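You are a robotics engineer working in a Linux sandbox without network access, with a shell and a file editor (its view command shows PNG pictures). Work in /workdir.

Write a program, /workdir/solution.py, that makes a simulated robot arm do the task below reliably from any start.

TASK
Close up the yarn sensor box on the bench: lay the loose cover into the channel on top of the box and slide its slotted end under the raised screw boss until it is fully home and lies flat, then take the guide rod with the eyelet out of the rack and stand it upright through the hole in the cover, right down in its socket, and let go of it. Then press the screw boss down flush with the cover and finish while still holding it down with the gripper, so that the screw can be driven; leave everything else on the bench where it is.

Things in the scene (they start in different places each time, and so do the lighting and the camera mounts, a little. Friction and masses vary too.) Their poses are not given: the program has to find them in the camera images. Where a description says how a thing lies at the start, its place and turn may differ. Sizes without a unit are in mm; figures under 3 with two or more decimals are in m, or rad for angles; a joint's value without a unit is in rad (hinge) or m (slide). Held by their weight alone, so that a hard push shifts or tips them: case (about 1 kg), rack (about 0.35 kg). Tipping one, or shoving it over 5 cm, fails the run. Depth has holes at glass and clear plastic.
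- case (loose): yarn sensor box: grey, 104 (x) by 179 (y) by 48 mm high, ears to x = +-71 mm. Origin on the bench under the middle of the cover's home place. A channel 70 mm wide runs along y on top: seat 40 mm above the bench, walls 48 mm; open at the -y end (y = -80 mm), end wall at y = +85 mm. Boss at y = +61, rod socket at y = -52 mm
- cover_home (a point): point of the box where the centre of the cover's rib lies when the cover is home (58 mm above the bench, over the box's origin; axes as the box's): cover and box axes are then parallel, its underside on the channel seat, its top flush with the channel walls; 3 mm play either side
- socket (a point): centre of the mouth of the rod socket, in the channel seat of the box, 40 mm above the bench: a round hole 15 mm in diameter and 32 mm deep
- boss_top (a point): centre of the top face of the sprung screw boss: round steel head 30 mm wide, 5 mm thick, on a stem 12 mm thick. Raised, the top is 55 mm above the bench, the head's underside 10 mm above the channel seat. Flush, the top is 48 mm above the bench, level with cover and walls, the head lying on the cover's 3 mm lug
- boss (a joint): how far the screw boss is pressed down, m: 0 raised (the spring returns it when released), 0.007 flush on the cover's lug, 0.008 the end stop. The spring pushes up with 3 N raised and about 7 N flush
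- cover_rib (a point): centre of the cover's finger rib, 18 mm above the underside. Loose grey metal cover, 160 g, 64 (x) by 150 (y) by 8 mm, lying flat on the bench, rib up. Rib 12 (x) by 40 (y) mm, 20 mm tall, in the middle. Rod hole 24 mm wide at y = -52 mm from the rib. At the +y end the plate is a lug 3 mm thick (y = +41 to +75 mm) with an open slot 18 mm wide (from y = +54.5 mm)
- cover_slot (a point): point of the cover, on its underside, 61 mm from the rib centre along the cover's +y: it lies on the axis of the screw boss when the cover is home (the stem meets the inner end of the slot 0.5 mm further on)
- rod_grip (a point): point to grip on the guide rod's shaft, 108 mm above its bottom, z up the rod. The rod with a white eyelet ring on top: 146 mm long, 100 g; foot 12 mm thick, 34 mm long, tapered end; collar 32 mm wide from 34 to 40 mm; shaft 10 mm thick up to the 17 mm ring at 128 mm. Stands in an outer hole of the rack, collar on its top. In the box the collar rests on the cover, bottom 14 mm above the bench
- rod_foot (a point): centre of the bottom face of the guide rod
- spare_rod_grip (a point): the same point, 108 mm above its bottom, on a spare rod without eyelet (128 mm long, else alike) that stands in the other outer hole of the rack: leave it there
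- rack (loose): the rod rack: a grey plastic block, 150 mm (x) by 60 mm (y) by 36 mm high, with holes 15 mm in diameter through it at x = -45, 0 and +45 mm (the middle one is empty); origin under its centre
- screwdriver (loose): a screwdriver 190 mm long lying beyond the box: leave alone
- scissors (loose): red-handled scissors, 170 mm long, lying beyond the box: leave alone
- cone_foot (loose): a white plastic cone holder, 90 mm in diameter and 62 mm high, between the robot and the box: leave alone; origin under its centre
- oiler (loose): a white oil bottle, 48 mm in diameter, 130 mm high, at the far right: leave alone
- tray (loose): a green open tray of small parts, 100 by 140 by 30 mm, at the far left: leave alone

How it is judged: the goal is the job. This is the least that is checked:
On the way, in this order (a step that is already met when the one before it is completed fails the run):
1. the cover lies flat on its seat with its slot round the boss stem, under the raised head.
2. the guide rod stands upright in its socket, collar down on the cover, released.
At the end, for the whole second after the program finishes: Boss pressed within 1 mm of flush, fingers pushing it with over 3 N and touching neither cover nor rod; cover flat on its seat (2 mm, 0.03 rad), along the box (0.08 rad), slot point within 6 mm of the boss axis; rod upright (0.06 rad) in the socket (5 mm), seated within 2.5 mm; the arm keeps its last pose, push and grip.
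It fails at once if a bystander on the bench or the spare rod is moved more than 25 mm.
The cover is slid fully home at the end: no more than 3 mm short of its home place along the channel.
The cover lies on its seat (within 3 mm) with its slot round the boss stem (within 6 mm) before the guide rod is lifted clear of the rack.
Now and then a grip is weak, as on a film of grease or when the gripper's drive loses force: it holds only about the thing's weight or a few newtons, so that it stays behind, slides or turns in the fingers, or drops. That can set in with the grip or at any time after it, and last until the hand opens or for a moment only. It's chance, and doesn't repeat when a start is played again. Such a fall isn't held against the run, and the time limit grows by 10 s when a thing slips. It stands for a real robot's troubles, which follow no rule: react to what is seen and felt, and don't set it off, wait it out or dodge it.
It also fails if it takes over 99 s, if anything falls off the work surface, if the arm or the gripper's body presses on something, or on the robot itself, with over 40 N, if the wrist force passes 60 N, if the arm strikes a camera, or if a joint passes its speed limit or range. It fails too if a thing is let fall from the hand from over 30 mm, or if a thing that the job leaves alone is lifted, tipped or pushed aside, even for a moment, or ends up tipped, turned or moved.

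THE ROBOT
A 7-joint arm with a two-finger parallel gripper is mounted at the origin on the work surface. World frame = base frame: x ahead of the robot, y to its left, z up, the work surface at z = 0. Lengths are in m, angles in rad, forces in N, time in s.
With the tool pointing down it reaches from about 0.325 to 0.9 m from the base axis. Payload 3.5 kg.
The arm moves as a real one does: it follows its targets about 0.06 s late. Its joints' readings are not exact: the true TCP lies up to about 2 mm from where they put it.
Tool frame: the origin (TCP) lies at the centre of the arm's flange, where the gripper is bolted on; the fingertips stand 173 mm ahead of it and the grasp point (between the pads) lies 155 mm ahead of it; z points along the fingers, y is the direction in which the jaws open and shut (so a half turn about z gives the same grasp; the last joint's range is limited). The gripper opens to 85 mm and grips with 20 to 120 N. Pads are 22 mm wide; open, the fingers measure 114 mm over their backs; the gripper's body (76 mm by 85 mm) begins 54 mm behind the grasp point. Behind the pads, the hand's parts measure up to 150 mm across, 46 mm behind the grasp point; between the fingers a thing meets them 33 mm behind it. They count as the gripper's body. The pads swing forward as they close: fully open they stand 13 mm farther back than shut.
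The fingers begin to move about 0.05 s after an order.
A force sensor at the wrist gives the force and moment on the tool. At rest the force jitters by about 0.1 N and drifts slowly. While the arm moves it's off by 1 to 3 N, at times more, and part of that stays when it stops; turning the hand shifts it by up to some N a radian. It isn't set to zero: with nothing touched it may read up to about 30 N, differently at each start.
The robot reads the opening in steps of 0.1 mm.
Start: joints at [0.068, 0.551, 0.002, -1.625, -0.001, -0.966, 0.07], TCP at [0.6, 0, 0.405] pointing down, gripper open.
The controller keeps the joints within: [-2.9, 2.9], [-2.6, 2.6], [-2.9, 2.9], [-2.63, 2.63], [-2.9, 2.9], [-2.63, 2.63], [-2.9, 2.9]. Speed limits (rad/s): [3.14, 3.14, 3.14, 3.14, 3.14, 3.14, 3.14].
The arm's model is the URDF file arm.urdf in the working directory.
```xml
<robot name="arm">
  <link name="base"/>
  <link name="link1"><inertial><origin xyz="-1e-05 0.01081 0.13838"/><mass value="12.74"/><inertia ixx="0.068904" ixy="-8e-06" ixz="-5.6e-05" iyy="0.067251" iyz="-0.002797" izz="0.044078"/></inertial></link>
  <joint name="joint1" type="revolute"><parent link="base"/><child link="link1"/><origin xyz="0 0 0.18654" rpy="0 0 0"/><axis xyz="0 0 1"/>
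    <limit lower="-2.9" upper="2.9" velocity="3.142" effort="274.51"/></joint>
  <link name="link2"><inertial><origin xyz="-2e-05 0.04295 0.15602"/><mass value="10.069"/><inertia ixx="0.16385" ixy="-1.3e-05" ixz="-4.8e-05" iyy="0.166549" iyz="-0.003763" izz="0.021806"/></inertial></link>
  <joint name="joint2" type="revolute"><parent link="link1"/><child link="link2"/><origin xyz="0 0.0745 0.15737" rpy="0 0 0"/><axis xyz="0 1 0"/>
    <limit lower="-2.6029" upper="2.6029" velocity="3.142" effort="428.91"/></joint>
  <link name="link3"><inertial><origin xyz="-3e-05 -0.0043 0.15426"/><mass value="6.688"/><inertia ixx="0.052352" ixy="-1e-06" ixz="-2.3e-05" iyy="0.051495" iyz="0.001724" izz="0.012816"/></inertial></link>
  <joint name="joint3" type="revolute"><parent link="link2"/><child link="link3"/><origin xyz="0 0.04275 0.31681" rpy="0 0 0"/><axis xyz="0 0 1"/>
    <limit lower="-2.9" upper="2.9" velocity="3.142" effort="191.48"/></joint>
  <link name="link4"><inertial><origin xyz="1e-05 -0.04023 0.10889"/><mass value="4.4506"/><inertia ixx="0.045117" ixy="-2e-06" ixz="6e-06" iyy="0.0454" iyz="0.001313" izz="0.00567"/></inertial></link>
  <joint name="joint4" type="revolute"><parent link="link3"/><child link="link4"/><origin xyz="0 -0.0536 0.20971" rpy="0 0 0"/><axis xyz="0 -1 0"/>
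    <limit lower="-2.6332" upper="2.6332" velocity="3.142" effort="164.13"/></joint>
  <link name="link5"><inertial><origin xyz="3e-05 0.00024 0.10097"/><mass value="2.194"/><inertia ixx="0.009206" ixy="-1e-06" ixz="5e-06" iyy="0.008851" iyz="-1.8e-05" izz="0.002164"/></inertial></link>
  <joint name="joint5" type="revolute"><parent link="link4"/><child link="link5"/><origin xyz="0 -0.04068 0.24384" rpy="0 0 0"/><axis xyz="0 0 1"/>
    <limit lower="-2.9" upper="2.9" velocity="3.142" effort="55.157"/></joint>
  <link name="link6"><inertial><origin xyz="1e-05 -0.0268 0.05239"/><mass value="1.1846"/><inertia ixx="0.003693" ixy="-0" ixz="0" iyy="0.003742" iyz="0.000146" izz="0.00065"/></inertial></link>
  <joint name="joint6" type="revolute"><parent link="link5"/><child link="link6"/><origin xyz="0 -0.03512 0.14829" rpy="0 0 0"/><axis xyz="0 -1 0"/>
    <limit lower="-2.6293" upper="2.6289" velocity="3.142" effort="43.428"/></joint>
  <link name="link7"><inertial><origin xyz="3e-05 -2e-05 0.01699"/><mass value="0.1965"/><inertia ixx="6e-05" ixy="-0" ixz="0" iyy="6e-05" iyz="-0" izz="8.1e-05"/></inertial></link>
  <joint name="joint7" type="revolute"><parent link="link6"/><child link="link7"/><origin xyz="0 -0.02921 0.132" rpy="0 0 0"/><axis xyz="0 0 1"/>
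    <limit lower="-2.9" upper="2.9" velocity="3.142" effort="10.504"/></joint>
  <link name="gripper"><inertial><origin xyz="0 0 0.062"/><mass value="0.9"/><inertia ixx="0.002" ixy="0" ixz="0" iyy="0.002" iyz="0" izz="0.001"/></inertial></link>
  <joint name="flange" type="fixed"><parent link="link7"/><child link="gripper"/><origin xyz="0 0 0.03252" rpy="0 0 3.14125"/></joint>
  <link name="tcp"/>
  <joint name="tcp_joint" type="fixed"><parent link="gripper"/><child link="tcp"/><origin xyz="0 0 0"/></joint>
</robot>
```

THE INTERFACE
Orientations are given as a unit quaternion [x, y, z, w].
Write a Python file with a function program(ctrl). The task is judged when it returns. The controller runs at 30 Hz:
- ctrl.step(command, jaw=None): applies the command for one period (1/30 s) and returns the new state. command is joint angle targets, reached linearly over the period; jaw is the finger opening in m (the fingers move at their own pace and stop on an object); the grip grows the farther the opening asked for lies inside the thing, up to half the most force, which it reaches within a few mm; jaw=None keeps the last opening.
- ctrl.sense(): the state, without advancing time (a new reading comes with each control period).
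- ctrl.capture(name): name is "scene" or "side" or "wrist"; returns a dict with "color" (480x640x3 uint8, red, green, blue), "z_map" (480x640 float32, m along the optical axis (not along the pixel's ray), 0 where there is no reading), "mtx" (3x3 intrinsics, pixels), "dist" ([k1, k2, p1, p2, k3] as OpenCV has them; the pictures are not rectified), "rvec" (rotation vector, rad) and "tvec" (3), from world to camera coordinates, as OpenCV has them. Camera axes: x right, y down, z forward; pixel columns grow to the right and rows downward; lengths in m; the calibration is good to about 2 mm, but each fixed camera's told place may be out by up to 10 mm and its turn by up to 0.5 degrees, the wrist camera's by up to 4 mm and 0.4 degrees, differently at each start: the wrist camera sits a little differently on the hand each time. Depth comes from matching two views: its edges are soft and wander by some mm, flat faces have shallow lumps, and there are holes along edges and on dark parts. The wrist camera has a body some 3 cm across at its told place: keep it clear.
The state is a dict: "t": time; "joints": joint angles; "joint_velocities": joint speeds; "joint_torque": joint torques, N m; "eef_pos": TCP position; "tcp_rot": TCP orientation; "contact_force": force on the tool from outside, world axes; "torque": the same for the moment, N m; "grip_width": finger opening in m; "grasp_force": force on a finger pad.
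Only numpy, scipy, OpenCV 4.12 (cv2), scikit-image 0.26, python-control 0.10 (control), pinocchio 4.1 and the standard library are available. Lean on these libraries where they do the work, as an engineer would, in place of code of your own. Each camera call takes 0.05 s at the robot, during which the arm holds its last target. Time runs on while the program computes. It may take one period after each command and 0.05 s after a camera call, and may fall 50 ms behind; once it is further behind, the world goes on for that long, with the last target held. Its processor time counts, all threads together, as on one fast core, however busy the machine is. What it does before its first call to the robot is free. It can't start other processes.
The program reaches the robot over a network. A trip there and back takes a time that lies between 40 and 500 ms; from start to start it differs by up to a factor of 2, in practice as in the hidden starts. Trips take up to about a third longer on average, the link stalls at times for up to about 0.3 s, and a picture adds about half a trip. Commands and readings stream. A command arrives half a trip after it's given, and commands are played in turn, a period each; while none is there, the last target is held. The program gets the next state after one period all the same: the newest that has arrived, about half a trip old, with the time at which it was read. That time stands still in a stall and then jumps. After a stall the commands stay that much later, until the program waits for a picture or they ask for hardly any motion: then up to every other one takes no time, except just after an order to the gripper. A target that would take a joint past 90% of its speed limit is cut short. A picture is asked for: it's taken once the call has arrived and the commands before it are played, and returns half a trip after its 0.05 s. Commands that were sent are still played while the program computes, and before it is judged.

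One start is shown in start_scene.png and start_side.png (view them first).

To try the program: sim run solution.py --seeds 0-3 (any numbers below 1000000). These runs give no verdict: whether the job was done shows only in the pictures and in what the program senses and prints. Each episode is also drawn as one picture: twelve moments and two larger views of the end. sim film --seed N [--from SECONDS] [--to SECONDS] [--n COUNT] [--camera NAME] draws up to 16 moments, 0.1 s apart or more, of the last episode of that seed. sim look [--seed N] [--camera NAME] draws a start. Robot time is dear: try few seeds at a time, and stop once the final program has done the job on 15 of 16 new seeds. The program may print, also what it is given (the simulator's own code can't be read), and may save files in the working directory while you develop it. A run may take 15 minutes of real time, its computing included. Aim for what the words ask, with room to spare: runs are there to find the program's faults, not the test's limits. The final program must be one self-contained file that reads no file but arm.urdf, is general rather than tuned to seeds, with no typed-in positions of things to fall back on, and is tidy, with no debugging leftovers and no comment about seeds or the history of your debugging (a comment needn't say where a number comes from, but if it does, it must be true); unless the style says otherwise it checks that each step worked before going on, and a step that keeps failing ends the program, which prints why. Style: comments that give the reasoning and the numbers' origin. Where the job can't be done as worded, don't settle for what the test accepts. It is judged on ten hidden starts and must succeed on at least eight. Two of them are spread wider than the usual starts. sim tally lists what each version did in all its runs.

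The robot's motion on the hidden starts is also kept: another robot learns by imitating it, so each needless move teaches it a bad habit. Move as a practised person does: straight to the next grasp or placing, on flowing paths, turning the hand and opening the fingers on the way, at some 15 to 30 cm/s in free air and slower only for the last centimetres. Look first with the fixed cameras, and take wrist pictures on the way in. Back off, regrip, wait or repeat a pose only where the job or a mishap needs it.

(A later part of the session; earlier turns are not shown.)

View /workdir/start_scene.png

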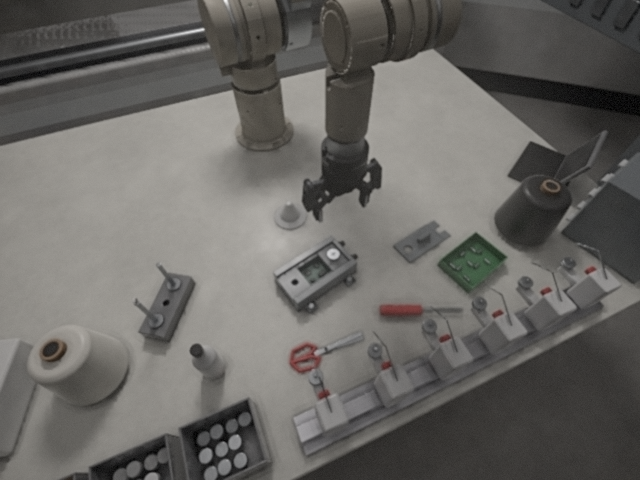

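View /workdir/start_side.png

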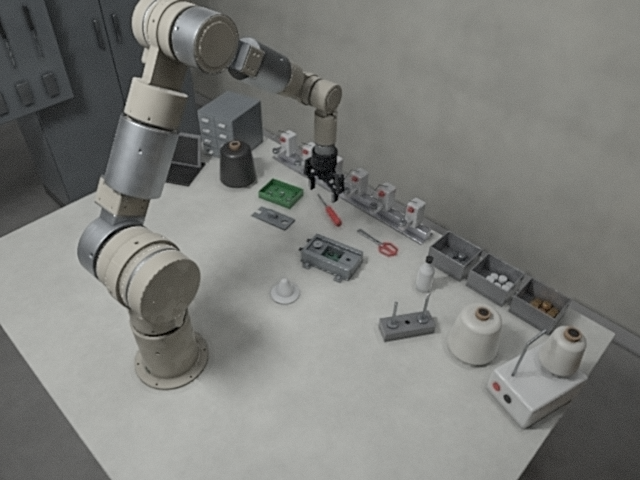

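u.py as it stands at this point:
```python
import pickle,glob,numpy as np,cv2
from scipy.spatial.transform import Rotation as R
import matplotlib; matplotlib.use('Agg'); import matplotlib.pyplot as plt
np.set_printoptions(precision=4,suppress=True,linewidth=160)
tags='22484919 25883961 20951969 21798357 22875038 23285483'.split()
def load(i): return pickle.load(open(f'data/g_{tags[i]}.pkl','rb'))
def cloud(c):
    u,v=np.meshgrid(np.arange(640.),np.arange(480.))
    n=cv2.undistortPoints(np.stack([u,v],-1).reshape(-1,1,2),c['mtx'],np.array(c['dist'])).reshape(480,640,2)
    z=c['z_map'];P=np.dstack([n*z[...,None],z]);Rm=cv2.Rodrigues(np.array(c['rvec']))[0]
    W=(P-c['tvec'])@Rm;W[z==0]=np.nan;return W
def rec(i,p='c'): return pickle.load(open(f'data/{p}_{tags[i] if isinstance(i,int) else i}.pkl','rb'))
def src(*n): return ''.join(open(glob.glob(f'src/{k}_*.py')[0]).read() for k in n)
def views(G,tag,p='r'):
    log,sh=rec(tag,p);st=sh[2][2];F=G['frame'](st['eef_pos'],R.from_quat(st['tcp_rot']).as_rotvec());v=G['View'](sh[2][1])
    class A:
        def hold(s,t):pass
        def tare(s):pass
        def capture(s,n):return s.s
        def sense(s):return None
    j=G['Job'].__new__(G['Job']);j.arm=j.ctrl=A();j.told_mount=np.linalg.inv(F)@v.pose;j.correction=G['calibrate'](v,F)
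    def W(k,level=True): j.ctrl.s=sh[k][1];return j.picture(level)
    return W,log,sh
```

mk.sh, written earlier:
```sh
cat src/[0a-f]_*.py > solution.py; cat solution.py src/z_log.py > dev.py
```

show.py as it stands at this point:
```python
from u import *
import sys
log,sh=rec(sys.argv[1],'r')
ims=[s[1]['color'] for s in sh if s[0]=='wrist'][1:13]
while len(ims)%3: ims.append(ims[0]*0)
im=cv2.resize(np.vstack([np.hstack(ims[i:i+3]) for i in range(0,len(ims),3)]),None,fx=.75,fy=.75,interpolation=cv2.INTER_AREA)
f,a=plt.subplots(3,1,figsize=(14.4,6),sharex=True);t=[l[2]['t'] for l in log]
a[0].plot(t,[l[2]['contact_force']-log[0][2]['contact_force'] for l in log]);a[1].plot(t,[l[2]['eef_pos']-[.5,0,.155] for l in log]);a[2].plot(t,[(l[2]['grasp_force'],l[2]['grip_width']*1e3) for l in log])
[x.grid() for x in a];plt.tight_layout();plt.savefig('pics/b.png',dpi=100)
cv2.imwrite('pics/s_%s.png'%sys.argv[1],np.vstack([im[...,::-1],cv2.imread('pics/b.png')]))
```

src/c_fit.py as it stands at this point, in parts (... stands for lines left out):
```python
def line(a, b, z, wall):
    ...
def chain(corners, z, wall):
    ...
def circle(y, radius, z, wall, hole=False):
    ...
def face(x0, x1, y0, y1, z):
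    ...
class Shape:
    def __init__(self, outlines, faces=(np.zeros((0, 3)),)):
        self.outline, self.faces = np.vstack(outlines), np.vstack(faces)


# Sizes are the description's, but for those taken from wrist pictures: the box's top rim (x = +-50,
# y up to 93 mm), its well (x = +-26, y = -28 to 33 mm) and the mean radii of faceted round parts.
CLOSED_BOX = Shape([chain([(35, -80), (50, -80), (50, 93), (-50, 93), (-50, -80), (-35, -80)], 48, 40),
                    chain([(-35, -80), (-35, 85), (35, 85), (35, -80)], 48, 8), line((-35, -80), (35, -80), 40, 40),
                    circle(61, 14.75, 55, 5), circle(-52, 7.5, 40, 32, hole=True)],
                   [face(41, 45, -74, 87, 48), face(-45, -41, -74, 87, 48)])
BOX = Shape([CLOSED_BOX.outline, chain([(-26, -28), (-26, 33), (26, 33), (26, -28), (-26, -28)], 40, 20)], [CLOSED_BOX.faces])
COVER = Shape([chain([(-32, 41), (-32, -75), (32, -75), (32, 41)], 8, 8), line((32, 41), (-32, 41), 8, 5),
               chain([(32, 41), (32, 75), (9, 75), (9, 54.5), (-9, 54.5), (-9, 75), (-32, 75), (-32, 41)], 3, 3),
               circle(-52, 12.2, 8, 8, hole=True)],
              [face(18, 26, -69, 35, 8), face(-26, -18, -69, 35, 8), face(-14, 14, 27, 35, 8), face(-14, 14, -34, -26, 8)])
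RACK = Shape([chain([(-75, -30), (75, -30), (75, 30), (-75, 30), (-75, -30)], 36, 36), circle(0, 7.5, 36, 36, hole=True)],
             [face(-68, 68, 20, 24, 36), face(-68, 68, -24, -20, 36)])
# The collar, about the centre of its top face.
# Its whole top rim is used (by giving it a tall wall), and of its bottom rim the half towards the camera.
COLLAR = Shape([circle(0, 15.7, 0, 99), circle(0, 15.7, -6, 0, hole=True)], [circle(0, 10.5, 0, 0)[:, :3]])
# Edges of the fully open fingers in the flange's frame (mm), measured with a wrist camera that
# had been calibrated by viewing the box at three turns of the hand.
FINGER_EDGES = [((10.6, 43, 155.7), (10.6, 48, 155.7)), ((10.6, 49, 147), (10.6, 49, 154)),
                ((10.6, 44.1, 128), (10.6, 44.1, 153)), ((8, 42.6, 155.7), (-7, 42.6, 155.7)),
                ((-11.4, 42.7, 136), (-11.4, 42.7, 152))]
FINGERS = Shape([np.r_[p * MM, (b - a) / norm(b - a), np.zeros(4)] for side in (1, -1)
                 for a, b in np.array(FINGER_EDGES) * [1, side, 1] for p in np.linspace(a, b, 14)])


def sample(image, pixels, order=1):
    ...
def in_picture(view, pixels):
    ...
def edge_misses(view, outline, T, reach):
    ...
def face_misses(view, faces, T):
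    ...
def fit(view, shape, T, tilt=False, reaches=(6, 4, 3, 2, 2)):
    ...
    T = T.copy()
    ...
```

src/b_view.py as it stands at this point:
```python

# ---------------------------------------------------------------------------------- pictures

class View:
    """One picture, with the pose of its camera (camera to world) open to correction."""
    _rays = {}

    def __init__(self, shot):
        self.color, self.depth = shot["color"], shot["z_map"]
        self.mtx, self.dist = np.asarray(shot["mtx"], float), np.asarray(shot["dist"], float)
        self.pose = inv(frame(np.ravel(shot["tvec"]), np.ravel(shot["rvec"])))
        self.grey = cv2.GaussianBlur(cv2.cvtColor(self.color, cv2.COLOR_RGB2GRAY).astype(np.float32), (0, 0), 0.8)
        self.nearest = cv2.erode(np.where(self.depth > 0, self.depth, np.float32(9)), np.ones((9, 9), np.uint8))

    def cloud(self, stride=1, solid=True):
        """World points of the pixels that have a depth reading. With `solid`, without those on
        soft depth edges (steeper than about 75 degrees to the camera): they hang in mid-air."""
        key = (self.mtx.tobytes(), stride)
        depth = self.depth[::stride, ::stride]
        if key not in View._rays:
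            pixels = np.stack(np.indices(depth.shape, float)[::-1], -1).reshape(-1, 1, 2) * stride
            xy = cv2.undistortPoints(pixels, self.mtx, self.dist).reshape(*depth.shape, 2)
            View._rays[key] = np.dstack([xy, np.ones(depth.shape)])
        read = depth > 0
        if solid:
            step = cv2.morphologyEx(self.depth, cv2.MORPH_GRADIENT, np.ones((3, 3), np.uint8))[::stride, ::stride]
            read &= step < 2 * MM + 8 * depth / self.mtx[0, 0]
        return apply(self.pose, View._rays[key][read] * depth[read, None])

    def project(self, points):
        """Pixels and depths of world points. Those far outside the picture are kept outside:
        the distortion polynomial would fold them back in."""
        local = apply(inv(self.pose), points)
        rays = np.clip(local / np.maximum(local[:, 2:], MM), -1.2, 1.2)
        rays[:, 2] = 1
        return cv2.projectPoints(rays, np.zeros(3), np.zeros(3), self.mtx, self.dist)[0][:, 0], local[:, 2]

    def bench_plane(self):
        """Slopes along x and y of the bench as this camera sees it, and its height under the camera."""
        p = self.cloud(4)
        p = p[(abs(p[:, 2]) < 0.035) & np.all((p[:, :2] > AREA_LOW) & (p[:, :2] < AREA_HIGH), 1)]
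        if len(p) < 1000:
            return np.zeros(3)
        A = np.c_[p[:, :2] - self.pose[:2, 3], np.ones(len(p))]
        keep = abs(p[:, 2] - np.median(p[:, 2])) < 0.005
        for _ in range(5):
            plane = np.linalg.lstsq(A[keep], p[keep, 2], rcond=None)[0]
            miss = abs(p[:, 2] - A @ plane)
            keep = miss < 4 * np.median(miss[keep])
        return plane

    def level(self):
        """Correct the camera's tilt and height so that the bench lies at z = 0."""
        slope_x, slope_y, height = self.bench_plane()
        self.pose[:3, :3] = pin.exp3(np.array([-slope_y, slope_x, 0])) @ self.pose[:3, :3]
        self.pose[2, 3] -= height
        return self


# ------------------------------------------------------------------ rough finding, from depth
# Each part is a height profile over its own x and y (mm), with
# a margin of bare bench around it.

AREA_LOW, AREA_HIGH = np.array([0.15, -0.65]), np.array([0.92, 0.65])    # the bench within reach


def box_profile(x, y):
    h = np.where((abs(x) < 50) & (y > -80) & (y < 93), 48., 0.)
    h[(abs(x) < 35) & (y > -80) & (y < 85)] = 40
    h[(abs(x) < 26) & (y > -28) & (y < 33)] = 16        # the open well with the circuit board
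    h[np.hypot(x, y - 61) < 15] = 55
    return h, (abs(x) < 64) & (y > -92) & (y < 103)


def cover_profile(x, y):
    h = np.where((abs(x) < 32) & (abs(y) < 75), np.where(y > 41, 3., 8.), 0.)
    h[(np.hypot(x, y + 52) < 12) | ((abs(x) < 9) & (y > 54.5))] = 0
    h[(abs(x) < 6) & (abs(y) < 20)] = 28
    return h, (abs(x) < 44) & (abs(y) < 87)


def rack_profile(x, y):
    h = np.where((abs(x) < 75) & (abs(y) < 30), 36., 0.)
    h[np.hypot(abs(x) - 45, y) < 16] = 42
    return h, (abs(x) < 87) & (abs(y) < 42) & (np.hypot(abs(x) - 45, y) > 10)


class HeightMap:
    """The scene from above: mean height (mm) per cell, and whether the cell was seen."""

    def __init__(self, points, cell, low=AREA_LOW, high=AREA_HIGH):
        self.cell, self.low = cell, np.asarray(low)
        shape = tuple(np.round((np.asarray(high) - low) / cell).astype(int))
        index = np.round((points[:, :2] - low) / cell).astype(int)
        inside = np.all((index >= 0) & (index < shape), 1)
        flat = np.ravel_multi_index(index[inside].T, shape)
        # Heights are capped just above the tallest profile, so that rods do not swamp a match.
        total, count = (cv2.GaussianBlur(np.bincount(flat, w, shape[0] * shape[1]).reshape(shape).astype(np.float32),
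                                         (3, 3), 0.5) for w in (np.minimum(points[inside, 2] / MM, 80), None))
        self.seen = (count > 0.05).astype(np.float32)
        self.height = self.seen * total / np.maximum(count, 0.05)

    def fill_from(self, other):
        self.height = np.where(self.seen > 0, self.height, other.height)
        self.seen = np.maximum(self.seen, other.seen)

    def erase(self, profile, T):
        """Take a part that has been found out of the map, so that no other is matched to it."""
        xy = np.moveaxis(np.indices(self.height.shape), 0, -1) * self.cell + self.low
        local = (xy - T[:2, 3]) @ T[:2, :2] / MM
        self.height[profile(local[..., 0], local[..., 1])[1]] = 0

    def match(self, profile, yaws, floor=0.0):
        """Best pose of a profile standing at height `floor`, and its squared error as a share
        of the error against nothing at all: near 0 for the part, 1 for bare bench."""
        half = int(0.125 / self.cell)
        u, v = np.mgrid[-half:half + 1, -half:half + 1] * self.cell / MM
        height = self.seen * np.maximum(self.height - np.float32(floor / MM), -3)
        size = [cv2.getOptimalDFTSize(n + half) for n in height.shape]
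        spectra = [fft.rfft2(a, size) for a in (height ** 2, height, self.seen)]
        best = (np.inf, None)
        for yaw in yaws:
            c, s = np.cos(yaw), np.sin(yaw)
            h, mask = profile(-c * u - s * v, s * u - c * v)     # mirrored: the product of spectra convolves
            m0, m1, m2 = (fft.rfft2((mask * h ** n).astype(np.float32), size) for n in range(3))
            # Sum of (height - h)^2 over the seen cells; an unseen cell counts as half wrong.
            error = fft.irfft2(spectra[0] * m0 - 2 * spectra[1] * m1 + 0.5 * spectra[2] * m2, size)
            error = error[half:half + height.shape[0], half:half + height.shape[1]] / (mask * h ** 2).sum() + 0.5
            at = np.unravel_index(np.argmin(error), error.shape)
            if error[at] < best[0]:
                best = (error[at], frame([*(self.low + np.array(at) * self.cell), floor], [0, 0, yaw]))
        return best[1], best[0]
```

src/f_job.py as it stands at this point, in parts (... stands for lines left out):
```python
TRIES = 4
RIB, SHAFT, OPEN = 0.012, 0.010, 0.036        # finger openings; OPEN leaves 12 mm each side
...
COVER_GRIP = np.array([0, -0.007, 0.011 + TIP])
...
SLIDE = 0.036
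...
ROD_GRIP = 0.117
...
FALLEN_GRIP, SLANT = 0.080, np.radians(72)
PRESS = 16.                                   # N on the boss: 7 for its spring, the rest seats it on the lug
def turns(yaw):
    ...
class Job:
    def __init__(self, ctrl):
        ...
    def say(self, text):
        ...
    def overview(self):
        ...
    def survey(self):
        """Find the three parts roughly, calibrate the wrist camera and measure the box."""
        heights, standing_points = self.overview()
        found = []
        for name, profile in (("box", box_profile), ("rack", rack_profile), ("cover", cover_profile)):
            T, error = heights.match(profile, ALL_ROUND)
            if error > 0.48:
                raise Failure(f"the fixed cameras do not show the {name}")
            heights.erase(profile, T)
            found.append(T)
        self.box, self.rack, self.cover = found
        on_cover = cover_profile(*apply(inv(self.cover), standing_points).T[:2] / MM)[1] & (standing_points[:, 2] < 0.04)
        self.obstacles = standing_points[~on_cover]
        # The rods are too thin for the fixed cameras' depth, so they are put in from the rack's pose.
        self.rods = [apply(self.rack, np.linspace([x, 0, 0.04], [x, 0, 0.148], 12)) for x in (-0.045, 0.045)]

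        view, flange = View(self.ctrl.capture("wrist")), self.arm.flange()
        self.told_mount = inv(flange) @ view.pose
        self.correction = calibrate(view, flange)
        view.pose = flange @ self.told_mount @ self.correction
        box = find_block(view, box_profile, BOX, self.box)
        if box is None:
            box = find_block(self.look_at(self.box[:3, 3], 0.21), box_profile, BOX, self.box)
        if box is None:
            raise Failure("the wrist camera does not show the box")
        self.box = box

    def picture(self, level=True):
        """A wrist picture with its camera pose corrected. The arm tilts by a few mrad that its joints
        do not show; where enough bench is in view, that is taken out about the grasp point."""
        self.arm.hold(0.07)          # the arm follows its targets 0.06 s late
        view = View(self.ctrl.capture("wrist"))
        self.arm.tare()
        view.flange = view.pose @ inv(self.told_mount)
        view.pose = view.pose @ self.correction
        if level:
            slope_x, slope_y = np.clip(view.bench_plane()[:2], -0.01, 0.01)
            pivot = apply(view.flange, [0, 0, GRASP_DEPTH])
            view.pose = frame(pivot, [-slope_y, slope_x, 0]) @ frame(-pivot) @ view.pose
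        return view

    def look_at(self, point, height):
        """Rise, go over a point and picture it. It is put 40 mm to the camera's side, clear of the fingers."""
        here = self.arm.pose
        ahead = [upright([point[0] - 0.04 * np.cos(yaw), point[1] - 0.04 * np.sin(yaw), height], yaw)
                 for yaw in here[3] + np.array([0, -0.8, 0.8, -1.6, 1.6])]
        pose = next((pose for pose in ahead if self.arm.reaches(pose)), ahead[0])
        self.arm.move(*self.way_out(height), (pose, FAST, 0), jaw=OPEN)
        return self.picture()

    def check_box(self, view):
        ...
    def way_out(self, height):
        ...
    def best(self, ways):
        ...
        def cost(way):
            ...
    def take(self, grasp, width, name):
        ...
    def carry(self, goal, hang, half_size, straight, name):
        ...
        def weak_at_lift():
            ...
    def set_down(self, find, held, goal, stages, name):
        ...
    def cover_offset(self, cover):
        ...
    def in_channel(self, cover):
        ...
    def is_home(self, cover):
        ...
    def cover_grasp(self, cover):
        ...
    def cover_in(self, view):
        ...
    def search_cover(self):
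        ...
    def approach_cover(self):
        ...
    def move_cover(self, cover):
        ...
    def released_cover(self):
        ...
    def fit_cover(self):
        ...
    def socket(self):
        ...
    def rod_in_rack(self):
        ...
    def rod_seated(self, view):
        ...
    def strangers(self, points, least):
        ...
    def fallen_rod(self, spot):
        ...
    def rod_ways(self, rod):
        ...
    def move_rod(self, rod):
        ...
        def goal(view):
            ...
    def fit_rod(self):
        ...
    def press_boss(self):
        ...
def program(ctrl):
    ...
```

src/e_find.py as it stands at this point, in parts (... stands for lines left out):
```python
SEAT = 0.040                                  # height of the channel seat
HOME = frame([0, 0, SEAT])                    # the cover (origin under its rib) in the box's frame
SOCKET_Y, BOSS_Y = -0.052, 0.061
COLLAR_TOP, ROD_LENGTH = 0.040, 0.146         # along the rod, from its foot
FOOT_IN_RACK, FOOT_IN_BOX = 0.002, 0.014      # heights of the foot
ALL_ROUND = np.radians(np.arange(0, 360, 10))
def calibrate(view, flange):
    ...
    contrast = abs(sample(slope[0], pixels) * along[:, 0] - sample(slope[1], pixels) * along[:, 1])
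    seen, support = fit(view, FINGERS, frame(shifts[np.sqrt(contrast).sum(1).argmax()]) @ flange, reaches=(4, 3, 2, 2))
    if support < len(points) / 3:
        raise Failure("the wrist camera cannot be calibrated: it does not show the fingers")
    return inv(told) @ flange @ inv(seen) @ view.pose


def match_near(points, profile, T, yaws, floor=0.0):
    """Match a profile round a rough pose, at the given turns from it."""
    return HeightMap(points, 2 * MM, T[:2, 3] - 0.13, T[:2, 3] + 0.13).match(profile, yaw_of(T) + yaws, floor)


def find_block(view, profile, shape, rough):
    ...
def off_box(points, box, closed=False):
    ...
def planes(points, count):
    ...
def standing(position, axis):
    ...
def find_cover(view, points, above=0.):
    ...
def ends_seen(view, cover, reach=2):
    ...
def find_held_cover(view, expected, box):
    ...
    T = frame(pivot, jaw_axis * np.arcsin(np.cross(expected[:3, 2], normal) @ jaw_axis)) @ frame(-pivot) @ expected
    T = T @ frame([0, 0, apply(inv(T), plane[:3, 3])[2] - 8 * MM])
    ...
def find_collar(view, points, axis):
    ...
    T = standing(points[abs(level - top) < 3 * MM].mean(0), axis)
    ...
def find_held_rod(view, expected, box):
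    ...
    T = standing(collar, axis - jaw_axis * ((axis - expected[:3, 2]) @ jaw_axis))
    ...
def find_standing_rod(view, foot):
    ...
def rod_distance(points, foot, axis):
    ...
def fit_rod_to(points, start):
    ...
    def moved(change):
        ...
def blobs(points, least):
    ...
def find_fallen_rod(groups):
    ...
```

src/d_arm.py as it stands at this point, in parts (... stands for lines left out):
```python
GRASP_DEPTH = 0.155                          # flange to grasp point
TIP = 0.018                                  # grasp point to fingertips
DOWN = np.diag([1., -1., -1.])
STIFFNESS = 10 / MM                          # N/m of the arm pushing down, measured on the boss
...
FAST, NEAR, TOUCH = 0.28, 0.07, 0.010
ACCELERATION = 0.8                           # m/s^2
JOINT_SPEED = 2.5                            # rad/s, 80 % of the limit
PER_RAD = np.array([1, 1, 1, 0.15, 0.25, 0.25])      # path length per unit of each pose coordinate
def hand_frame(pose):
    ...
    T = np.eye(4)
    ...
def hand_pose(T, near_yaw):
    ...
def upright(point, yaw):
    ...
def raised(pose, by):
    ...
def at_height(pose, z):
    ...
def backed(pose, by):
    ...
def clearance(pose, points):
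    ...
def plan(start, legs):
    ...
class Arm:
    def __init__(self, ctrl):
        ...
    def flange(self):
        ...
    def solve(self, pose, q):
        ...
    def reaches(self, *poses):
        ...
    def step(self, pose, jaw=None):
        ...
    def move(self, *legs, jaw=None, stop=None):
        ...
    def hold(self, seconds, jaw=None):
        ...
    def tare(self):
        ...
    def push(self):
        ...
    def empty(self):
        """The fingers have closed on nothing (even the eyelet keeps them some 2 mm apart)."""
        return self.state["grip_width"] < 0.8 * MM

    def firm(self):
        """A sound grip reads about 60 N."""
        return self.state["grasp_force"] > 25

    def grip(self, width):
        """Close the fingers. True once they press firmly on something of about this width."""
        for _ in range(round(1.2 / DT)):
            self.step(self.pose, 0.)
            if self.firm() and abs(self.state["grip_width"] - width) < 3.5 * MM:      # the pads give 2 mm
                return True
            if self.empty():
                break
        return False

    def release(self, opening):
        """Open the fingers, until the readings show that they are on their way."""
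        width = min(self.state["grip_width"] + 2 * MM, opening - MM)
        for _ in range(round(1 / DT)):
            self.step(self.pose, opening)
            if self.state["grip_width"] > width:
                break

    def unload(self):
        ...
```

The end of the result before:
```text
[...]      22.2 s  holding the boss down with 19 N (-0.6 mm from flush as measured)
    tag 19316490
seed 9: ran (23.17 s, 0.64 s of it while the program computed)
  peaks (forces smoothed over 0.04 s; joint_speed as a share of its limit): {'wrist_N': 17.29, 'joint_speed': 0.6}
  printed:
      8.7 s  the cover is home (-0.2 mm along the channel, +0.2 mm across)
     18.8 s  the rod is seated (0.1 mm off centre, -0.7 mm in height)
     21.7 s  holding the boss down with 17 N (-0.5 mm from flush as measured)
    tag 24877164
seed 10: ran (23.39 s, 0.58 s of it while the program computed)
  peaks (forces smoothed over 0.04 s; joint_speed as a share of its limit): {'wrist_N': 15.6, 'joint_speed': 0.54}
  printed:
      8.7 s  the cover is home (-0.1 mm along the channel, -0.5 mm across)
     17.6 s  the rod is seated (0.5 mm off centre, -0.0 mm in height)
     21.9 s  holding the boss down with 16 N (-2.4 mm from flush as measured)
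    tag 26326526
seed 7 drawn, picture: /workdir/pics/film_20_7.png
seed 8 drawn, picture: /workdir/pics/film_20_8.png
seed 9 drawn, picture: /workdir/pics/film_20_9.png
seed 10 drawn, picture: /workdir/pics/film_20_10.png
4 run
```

```bash
cd /workdir; cat > v2.py <<'E'
from u import *
exec(src(*'abcdef'))
f,a=plt.subplots(3,6,figsize=(22,13));a=iter(a.ravel())
for fn in sorted(glob.glob('data/r_*')):
    tag=fn[7:15];W,log,sh=views(globals(),tag)
    p=View(sh[0][1]).level().cloud();m=HeightMap(p[p[:,2]<.17],.005);b=m.match(box_profile,ALL_ROUND)[0];v=W(2,False);B=find_block(v,box_profile,BOX,b)
    P=apply(inv(v.flange),v.cloud())*1e3
    k=(abs(abs(P[:,1])-46.5)<1.5)&(P[:,2]>125)&(P[:,2]<150)&(abs(P[:,0]-11)<4)
    print(tag,'felt %.2f box %.2f bench %.2f'%((log[-1][2]['eef_pos'][2]-.221)*1e3,B[2,3]*1e3,v.bench_plane()[2]*1e3),'side x %.2f'%np.median(P[k,0]),k.sum(),np.array([np.median(np.r_[edge_misses(v,FINGERS.outline[k*14:k*14+14],v.flange,3)[0],0]) for k in range(10)]).round(1),[len(edge_misses(v,FINGERS.outline[k*14:k*14+14],v.flange,3)[0]) for k in range(10)])
    px=v.project(apply(v.flange,FINGERS.outline[:,:3]))[0]
    for q in(px[:70],px[70:]):
        ax=next(a,None)
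        if ax: ax.imshow(v.grey**.5,cmap='gray');ax.plot(*q.T,'r.',ms=3);ax.axis([q[:,0].min()-15,q[:,0].max()+15,q[:,1].max()+10,q[:,1].min()-10]);ax.set_title(tag)
plt.tight_layout();plt.savefig('pics/b.png',dpi=85)
E
python3 v2.py
```

View /workdir/pics/b.png

```text
19316490 felt -0.42 box -0.07 bench -0.31 side x 10.46 1164 [-0.1  0.   0.   0.  -0.1  0.1  0.7 -0.   2.2 -1.3] [14, 14, 14, 14, 14, 14, 11, 14, 8, 5]
22484919 felt -0.63 box -0.58 bench -1.16 side x 10.29 1149 [-0.1  0.2  0.  -2.3 -0.5  0.   0.2  0.   1.9 -0. ] [14, 14, 14, 10, 14, 14, 14, 14, 6, 2]
24071703 felt -0.65 box -0.18 bench -0.09 side x 10.61 1186 [-0.   0.1  0.  -1.  -0.2  0.   0.3 -0.1  2.5 -0.3] [14, 14, 14, 7, 14, 12, 9, 14, 6, 3]
24877164 felt -0.57 box -0.29 bench -0.88 side x 10.30 1148 [-0.   0.1  0.1 -3.  -0.3  0.   0.2  0.   1.8 -0.3] [14, 14, 14, 5, 14, 12, 12, 14, 2, 3]
25034096 felt -0.61 box -0.13 bench -0.35 side x 10.44 1202 [ 0.   0.1 -0.  -0.9 -0.2  0.   0.1 -0.1  2.2  0. ] [14, 14, 14, 4, 14, 14, 14, 14, 6, 0]
25883961 felt -0.58 box -0.12 bench -0.63 side x 10.39 1115 [ 0.   0.1  0.   0.5 -0.1 -0.1  0.  -0.   2.5 -0.1] [14, 14, 14, 7, 14, 14, 14, 14, 9, 2]
26326526 felt -0.61 box 2.07 bench 0.85 side x 10.66 964 [ 0.   0.3 -0.3 -0.   0.   0.5  0.4 -0.1  1.   0.2] [0, 11, 14, 14, 14, 8, 14, 14, 11, 5]
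```

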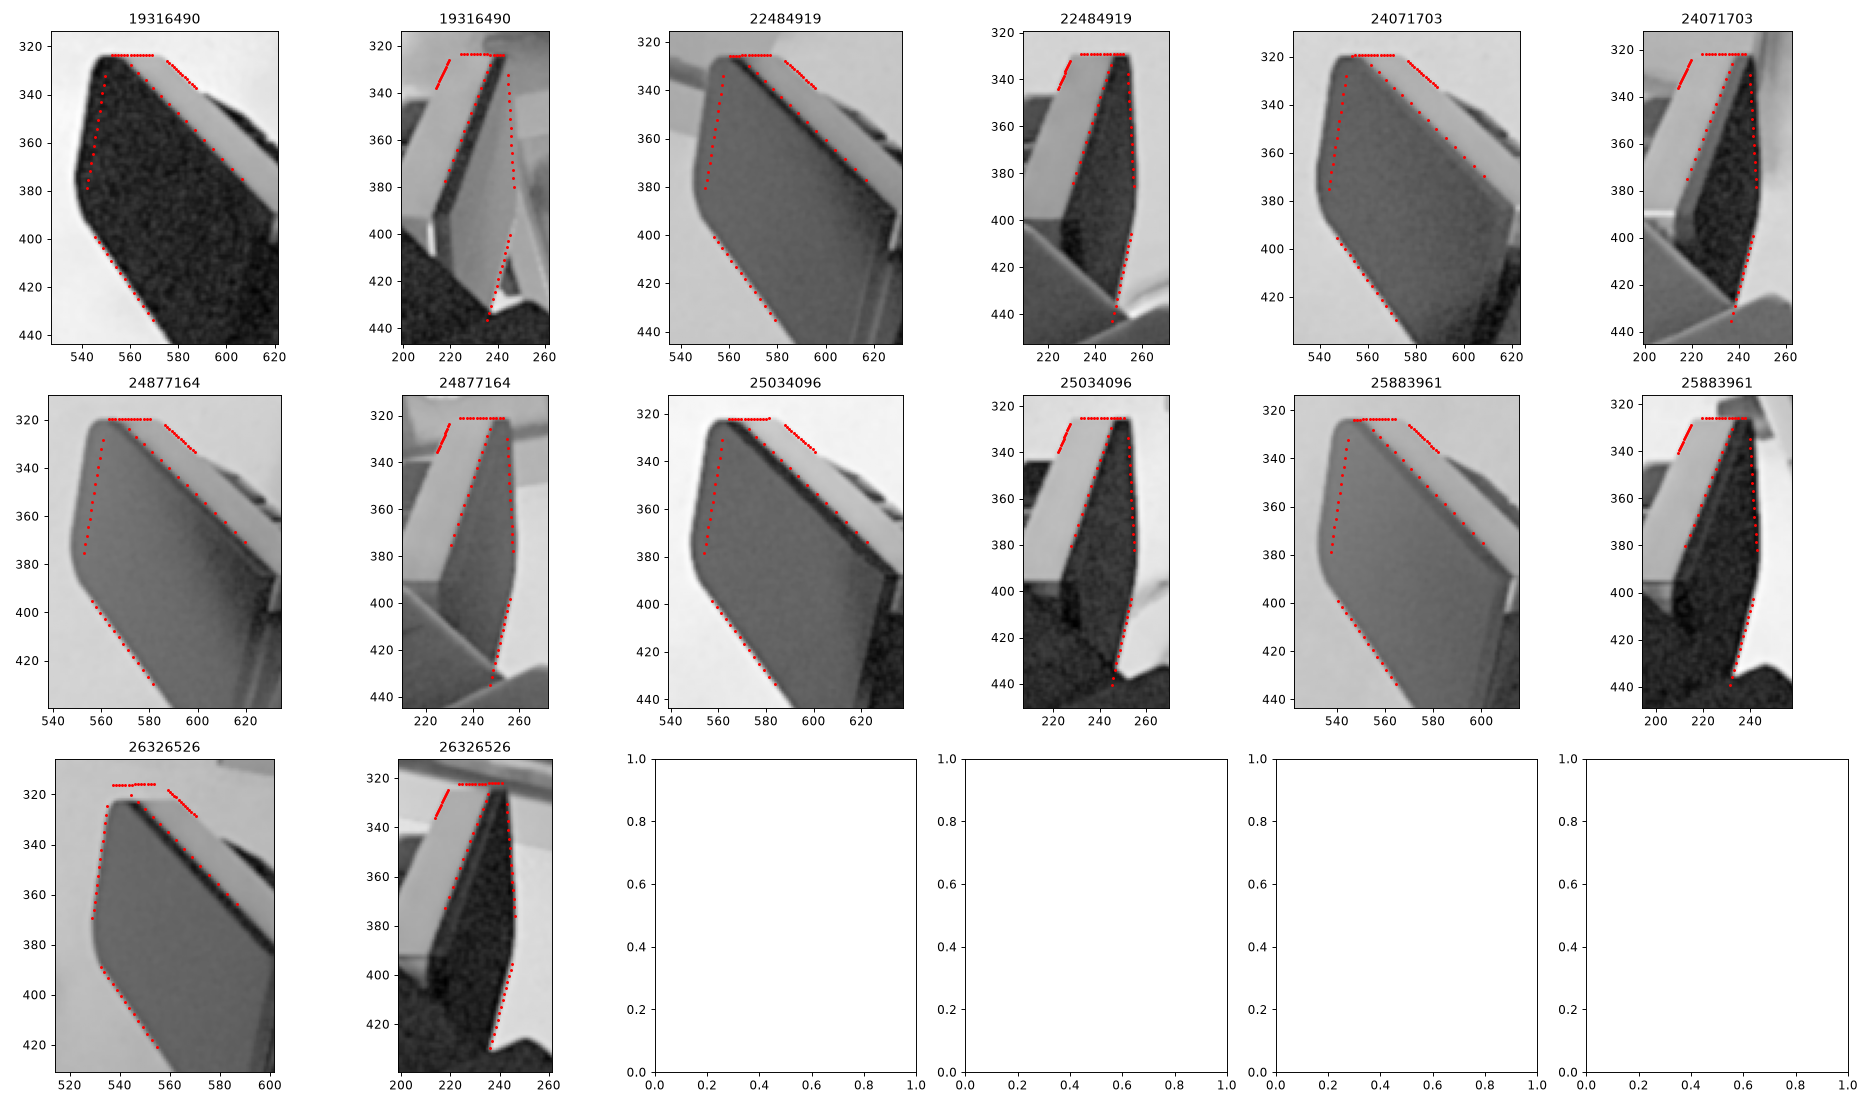

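```bash
cd /workdir; sed -i 's/((8, 42.6, 155.7), (-7, 42.6, 155.7))/((5, 42.7, 159.1), (-6, 42.7, 159.1))/' src/c_fit.py
cat > cal.py <<'E'
from u import *
exec(src(*'abcdef'))
M=[]
for fn in sorted(glob.glob('data/[rc]_*')):
    tag=fn[7:15];W,log,sh=views(globals(),tag,fn[5]);v=W(2,False);C=inv(View(sh[2][1]).pose)@v.pose
    m=np.array([np.median(np.r_[edge_misses(v,FINGERS.outline[k*14:k*14+14],v.flange,3)[0],0]) for k in range(10)]);M.append(m)
    print(tag,'felt %.2f bench %.2f'%((log[-1][2]['eef_pos'][2]-.221)*1e3,v.bench_plane()[2]*1e3),(abs(edge_misses(v,FINGERS.outline,v.flange,2)[0])<1).sum(),(pin.log3(C[:3,:3])*1e3).round(1),m.round(1))
    if fn[5]=='c':
        p=View(sh[0][1]).level().cloud();m=HeightMap(p[p[:,2]<.17],.005);b=m.match(box_profile,ALL_ROUND)[0]
        Ts=[find_block(W(k),box_profile,BOX,b) for k in (2,3,4,5)]
        A=np.vstack([np.c_[np.eye(2),-frame(rotvec=[0,0,y])[:2,:2]] for y in [0,0,-1.57,1.57]]);b=np.concatenate([T[:2,3] for T in Ts])
        x=np.linalg.lstsq(A,b,rcond=None)[0];print('   cam corr',x[2:]*1e3)
print(np.median(M,0))
E
python3 cal.py; python3 show.py 19316490
```

View /workdir/pics/s_19316490.png

```text
20951969 felt 129.18 bench 0.14 115 [ 2.3 -3.7 -3.2] [-0.6  0.4 -0.3 -0.5 -0.3  0.   0.2 -0.   0.8  0. ]
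   cam corr [-0.063  -0.0722]
21798357 felt 132.02 bench 1.23 112 [4.2 1.4 2.2] [-0.5  0.  -0.3 -0.6 -0.3  0.   0.1 -0.1  0.   0. ]
   cam corr [-0.0542 -0.0691]
22875038 felt 130.28 bench 0.90 111 [ 4.3 -1.2  4.9] [-0.6  0.1 -0.3 -0.5 -0.3  0.   0.   0.   0.   0. ]
   cam corr [-0.0249 -0.0169]
23285483 felt 127.90 bench -1.56 112 [ 1.9 -1.6 -1.3] [-0.7  0.  -0.1 -0.6 -0.4  0.   0.3 -0.2  0.   0. ]
   cam corr [ 0.1878 -0.1308]
19316490 felt -0.42 bench -0.00 110 [ 3.5 -3.5 -4.7] [-0.6 -0.1 -0.1 -0.5 -0.3  0.1  0.6 -0.   0.6 -1.1]
22484919 felt -0.63 bench -0.94 118 [3.6 3.3 4. ] [-0.5  0.1 -0.1 -0.5 -0.5  0.   0.2  0.   0.5 -0. ]
24071703 felt -0.65 bench 0.27 105 [ 6.5 -3.5  3.5] [-0.5 -0.  -0.1 -0.7 -0.3  0.3  0.3 -0.1  0.  -0.2]
24877164 felt -0.57 bench -0.46 110 [-1.9 -2.2 -0.5] [-0.6 -0.  -0.1 -0.5 -0.3  0.1  0.2 -0.   0.  -0.2]
25034096 felt -0.61 bench 0.04 112 [4.3 0.2 3.1] [-0.7  0.  -0.2 -0.6 -0.2  0.3  0.2 -0.1  0.3  0. ]
25883961 felt -0.58 bench -0.15 115 [ 4.2 -0.7  3. ] [-0.6 -0.  -0.2 -0.6 -0.2  0.3  0.1  0.   0.4 -0.3]
26326526 felt -0.61 bench -2.04 122 [ 2.6  2.7 -1.7] [-0.8  0.  -0.1 -0.6 -0.5  0.3  0.1  0.   0.1 -0.4]
[-0.6058  0.0282 -0.1495 -0.5727 -0.2937  0.0991  0.1919 -0.0262  0.0604 -0.0057]
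```

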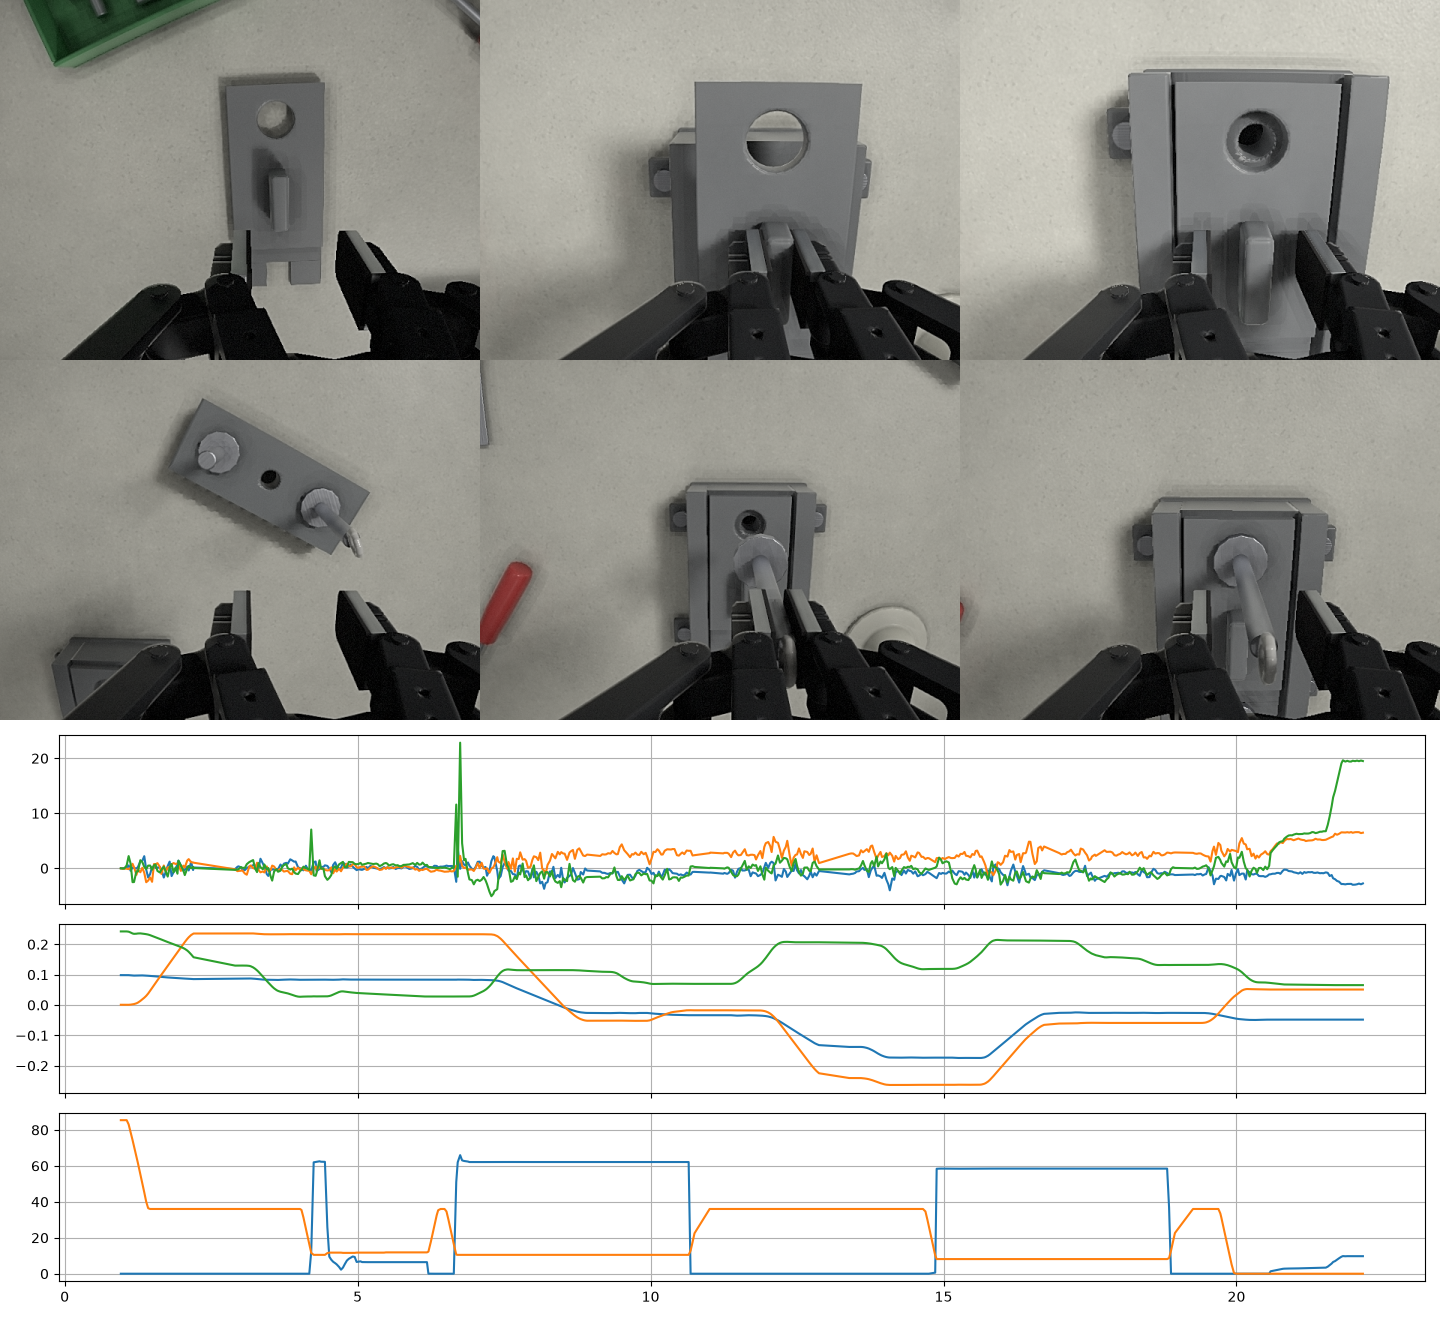

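```bash
cd /workdir; sed -i 's/159\.1/159.7/g' src/c_fit.py; python3 - <<'E'
s=open('src/b_view.py').read()
s=s.replace('''def __init__(self, shot):
        self.color, self.depth = shot["color"], shot["z_map"]''','''def __init__(self, shot, depth_scale=1.):
        self.color, self.depth = shot["color"], shot["z_map"] * np.float32(depth_scale)''')
open('src/b_view.py','w').write(s)
s=open('src/f_job.py').read()
a=s.index('        view, flange = View(');b=s.index("        if box is None:\n            box = find_block(self.look_at")
s=s[:a]+'''        shot = self.ctrl.capture("wrist")
        self.camera = WristCamera(shot, self.arm.flange())
        box = find_block(self.camera.view(shot), box_profile, BOX, self.box)
'''+s[b:]
a=s.index('    def picture(');b=s.index('    def look_at')
s=s[:a]+'''    def picture(self, level=True):
        """A wrist picture. The arm is at rest for it, so the force sensor is zeroed too."""
        self.arm.hold(0.07)          # the arm follows its targets 0.06 s late
        shot = self.ctrl.capture("wrist")
        self.arm.tare()
        return self.camera.view(shot, level)

'''+s[b:]
open('src/f_job.py','w').write(s)
s=open('src/e_find.py').read()
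s=s.replace('''def match_near(''','''class WristCamera:
    """Calibrated from one picture taken at rest with the fingers fully open."""

    def __init__(self, shot, flange):
        view = View(shot)
        told = view.pose.copy()
        self.told_mount, self.correction = inv(flange) @ told, calibrate(view, flange)
        # Its depth is up to 0.5 % out of scale, which shows as the bench lying off z = 0.
        view.pose = told @ self.correction
        self.depth_scale = view.pose[2, 3] / (view.pose[2, 3] - view.bench_plane()[2])

    def view(self, shot, level=True):
        """The corrected picture, with the flange's frame at that moment. The arm tilts by a few mrad that
        its joints do not show; with `level` (enough bench in view) that is taken out about the grasp point."""
        view = View(shot, self.depth_scale)
        view.flange = view.pose @ inv(self.told_mount)
        view.pose = view.pose @ self.correction
        if level:
            slope_x, slope_y = np.clip(view.bench_plane()[:2], -0.01, 0.01)
            pivot = apply(view.flange, [0, 0, GRASP_DEPTH])
            view.pose = frame(pivot, [-slope_y, slope_x, 0]) @ frame(-pivot) @ view.pose
        return view


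def match_near(''')
open('src/e_find.py','w').write(s)
s=open('src/d_arm.py').read()
a=s.index('    def grip(');b=s.index('    def release')
s=s[:a]+'''    def grip(self, width):
        """Close the fingers, easing onto the part: they take about 0.17 s to reach it, and at full pace
        they strike it with some 20 N. True once they press firmly on something of about this width."""
        for t in np.arange(0, 1.3, DT):
            self.step(self.pose, float(np.clip(width + MM - 0.045 * (t - 0.17), 0, width + MM)))
            if self.firm() and abs(self.state["grip_width"] - width) < 3.5 * MM:      # the pads give 2 mm
                self.step(self.pose, 0.)
                return True
        return False

'''+s[b:]
open('src/d_arm.py','w').write(s)
s=open('u.py').read()
s=s[:s.index("    class A:")]+'''    cam=G['WristCamera'](sh[2][1],F)
    return (lambda k,level=True: cam.view(sh[k][1],level)),log,sh
'''
open('u.py','w').write(s)
E
cat > inj.sh <<'E'
# test only: inj.sh name part(1 cover,2 rod) fraction-of-way opening steps
sh mk.sh; cat dev.py > $1.py; cat >> $1.py <<F
_st=_Rec.step; _S=dict(n=0,firm=False,left=None,y0=0)
def _step(s,q,jaw=None):
    st=s.c.sense(); f=st['grasp_force']>25
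    if f and not _S['firm']: _S['n']=1 if st['grip_width']>.0098 else 2; _S['y0']=st['eef_pos'][1]
    _S['firm']=f
    if _S['left'] is None and f and _S['n']==$2 and abs(st['eef_pos'][1]-_S['y0'])>$3: _S['left']=$5; print('inject',st['t'])
    if _S['left'] is not None and _S['left']>=0:
        jaw=$4 if _S['left'] else 0.; _S['left']-=1
    return _st(s,q,jaw)
_Rec.step=_step
F
E
python3 cal.py | tail -14 | cut -c1-150; sh inj.sh t1 1 0.03 0.016 5; sh inj.sh t2 2 0.05 0.014 6; sim run t1.py --seeds 11;  sim run t2.py --seeds 12-13
```

```text
21798357 felt 132.02 bench 0.00 113 [4.2 1.7 1.1] [-0.2  0.1 -0.2 -0.2 -0.2  0.   0.1 -0.   0.  -0.1]
   cam corr [ 0.1857 -0.106 ]
22875038 felt 130.28 bench -0.00 111 [ 4.3 -0.8  3.6] [-0.2  0.2 -0.2 -0.2 -0.2  0.   0.   0.   0.   0. ]
   cam corr [ 0.0899 -0.0132]
23285483 felt 127.90 bench 0.00 112 [ 1.9 -1.2 -2.8] [-0.3  0.1 -0.1 -0.2 -0.5  0.   0.3 -0.2  0.   0. ]
   cam corr [ 0.0624 -0.1793]
19316490 felt -0.42 bench -0.00 108 [ 3.5 -3.1 -6. ] [-0.1  0.  -0.  -0.1 -0.1  0.1  0.6 -0.1  0.3 -1.3]
22484919 felt -0.63 bench -0.00 116 [3.6 3.6 3. ] [-0.1  0.2  0.1 -0.  -0.5  0.   0.2 -0.   0.1 -0.2]
24071703 felt -0.65 bench 0.00 107 [ 6.5 -3.2  2.7] [-0.2  0.  -0.  -0.2 -0.2 -0.2  0.4 -0.   0.  -0.2]
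24877164 felt -0.57 bench 0.00 110 [-1.9 -1.7 -1.9] [-0.2  0.1  0.1 -0.1 -0.4  0.   0.2  0.   0.  -0.2]
25034096 felt -0.61 bench -0.00 114 [4.3 0.7 1.6] [-0.2  0.  -0.1 -0.3 -0.1  0.2  0.2 -0.   0.7  0. ]
25883961 felt -0.58 bench 0.00 115 [ 4.2 -0.3  1.9] [-0.2  0.  -0.1 -0.2 -0.3  0.   0.1  0.   0.1 -0.1]
26326526 felt -0.61 bench 0.00 119 [ 2.6  3.1 -3. ] [-0.3  0.   0.  -0.2 -0.5 -0.   0.1  0.  -0.1 -0.4]
[-0.1803  0.0327 -0.071  -0.1644 -0.2151  0.0064  0.1518 -0.0015  0.     -0.1186]
seed 11: ran (27.37 s, 0.7 s of it while the program computed)
  peaks (forces smoothed over 0.04 s; joint_speed as a share of its limit): {'wrist_N': 19.88, 'joint_speed': 0.54}
  printed:
    inject 5.6167
      6.2 s  the cover slipped out of the fingers
     14.3 s  the cover is home (-0.4 mm along the channel, -0.1 mm across)
     22.9 s  the rod is seated (0.5 mm off centre, -0.5 mm in height)
     25.9 s  holding the boss down with 19 N (-0.6 mm from flush as measured)
    tag 19797753
seed 11 drawn, picture: /workdir/pics/film_21_11.png
1 run
seed 12: stopped at 17.91 s: the force at the wrist passed 60 N (17.91 s, 0.77 s of it while the program computed)
  peaks (forces smoothed over 0.04 s; joint_speed as a share of its limit): {'wrist_N': 60.24, 'joint_speed': 0.73}
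  printed:
      8.0 s  the cover is home (-0.1 mm along the channel, -0.2 mm across)
    inject 13.5667
     14.2 s  the rod slipped out of the fingers
    tag 19778670
seed 13: ran (32.62 s, 0.78 s of it while the program computed)
  peaks (forces smoothed over 0.04 s; joint_speed as a share of its limit): {'wrist_N': 12.83, 'joint_speed': 0.61}
  printed:
      8.9 s  the cover is home (+0.3 mm along the channel, -0.4 mm across)
    inject 15.1583
     16.0 s  the rod slipped out of the fingers
     26.3 s  the rod is seated (1.4 mm off centre, -0.8 mm in height)
     31.2 s  holding the boss down with 15 N (-1.1 mm from flush as measured)
    tag 21753418
seed 12 drawn, picture: /workdir/pics/film_23_12.png
seed 13 drawn, picture: /workdir/pics/film_23_13.png
2 run
```

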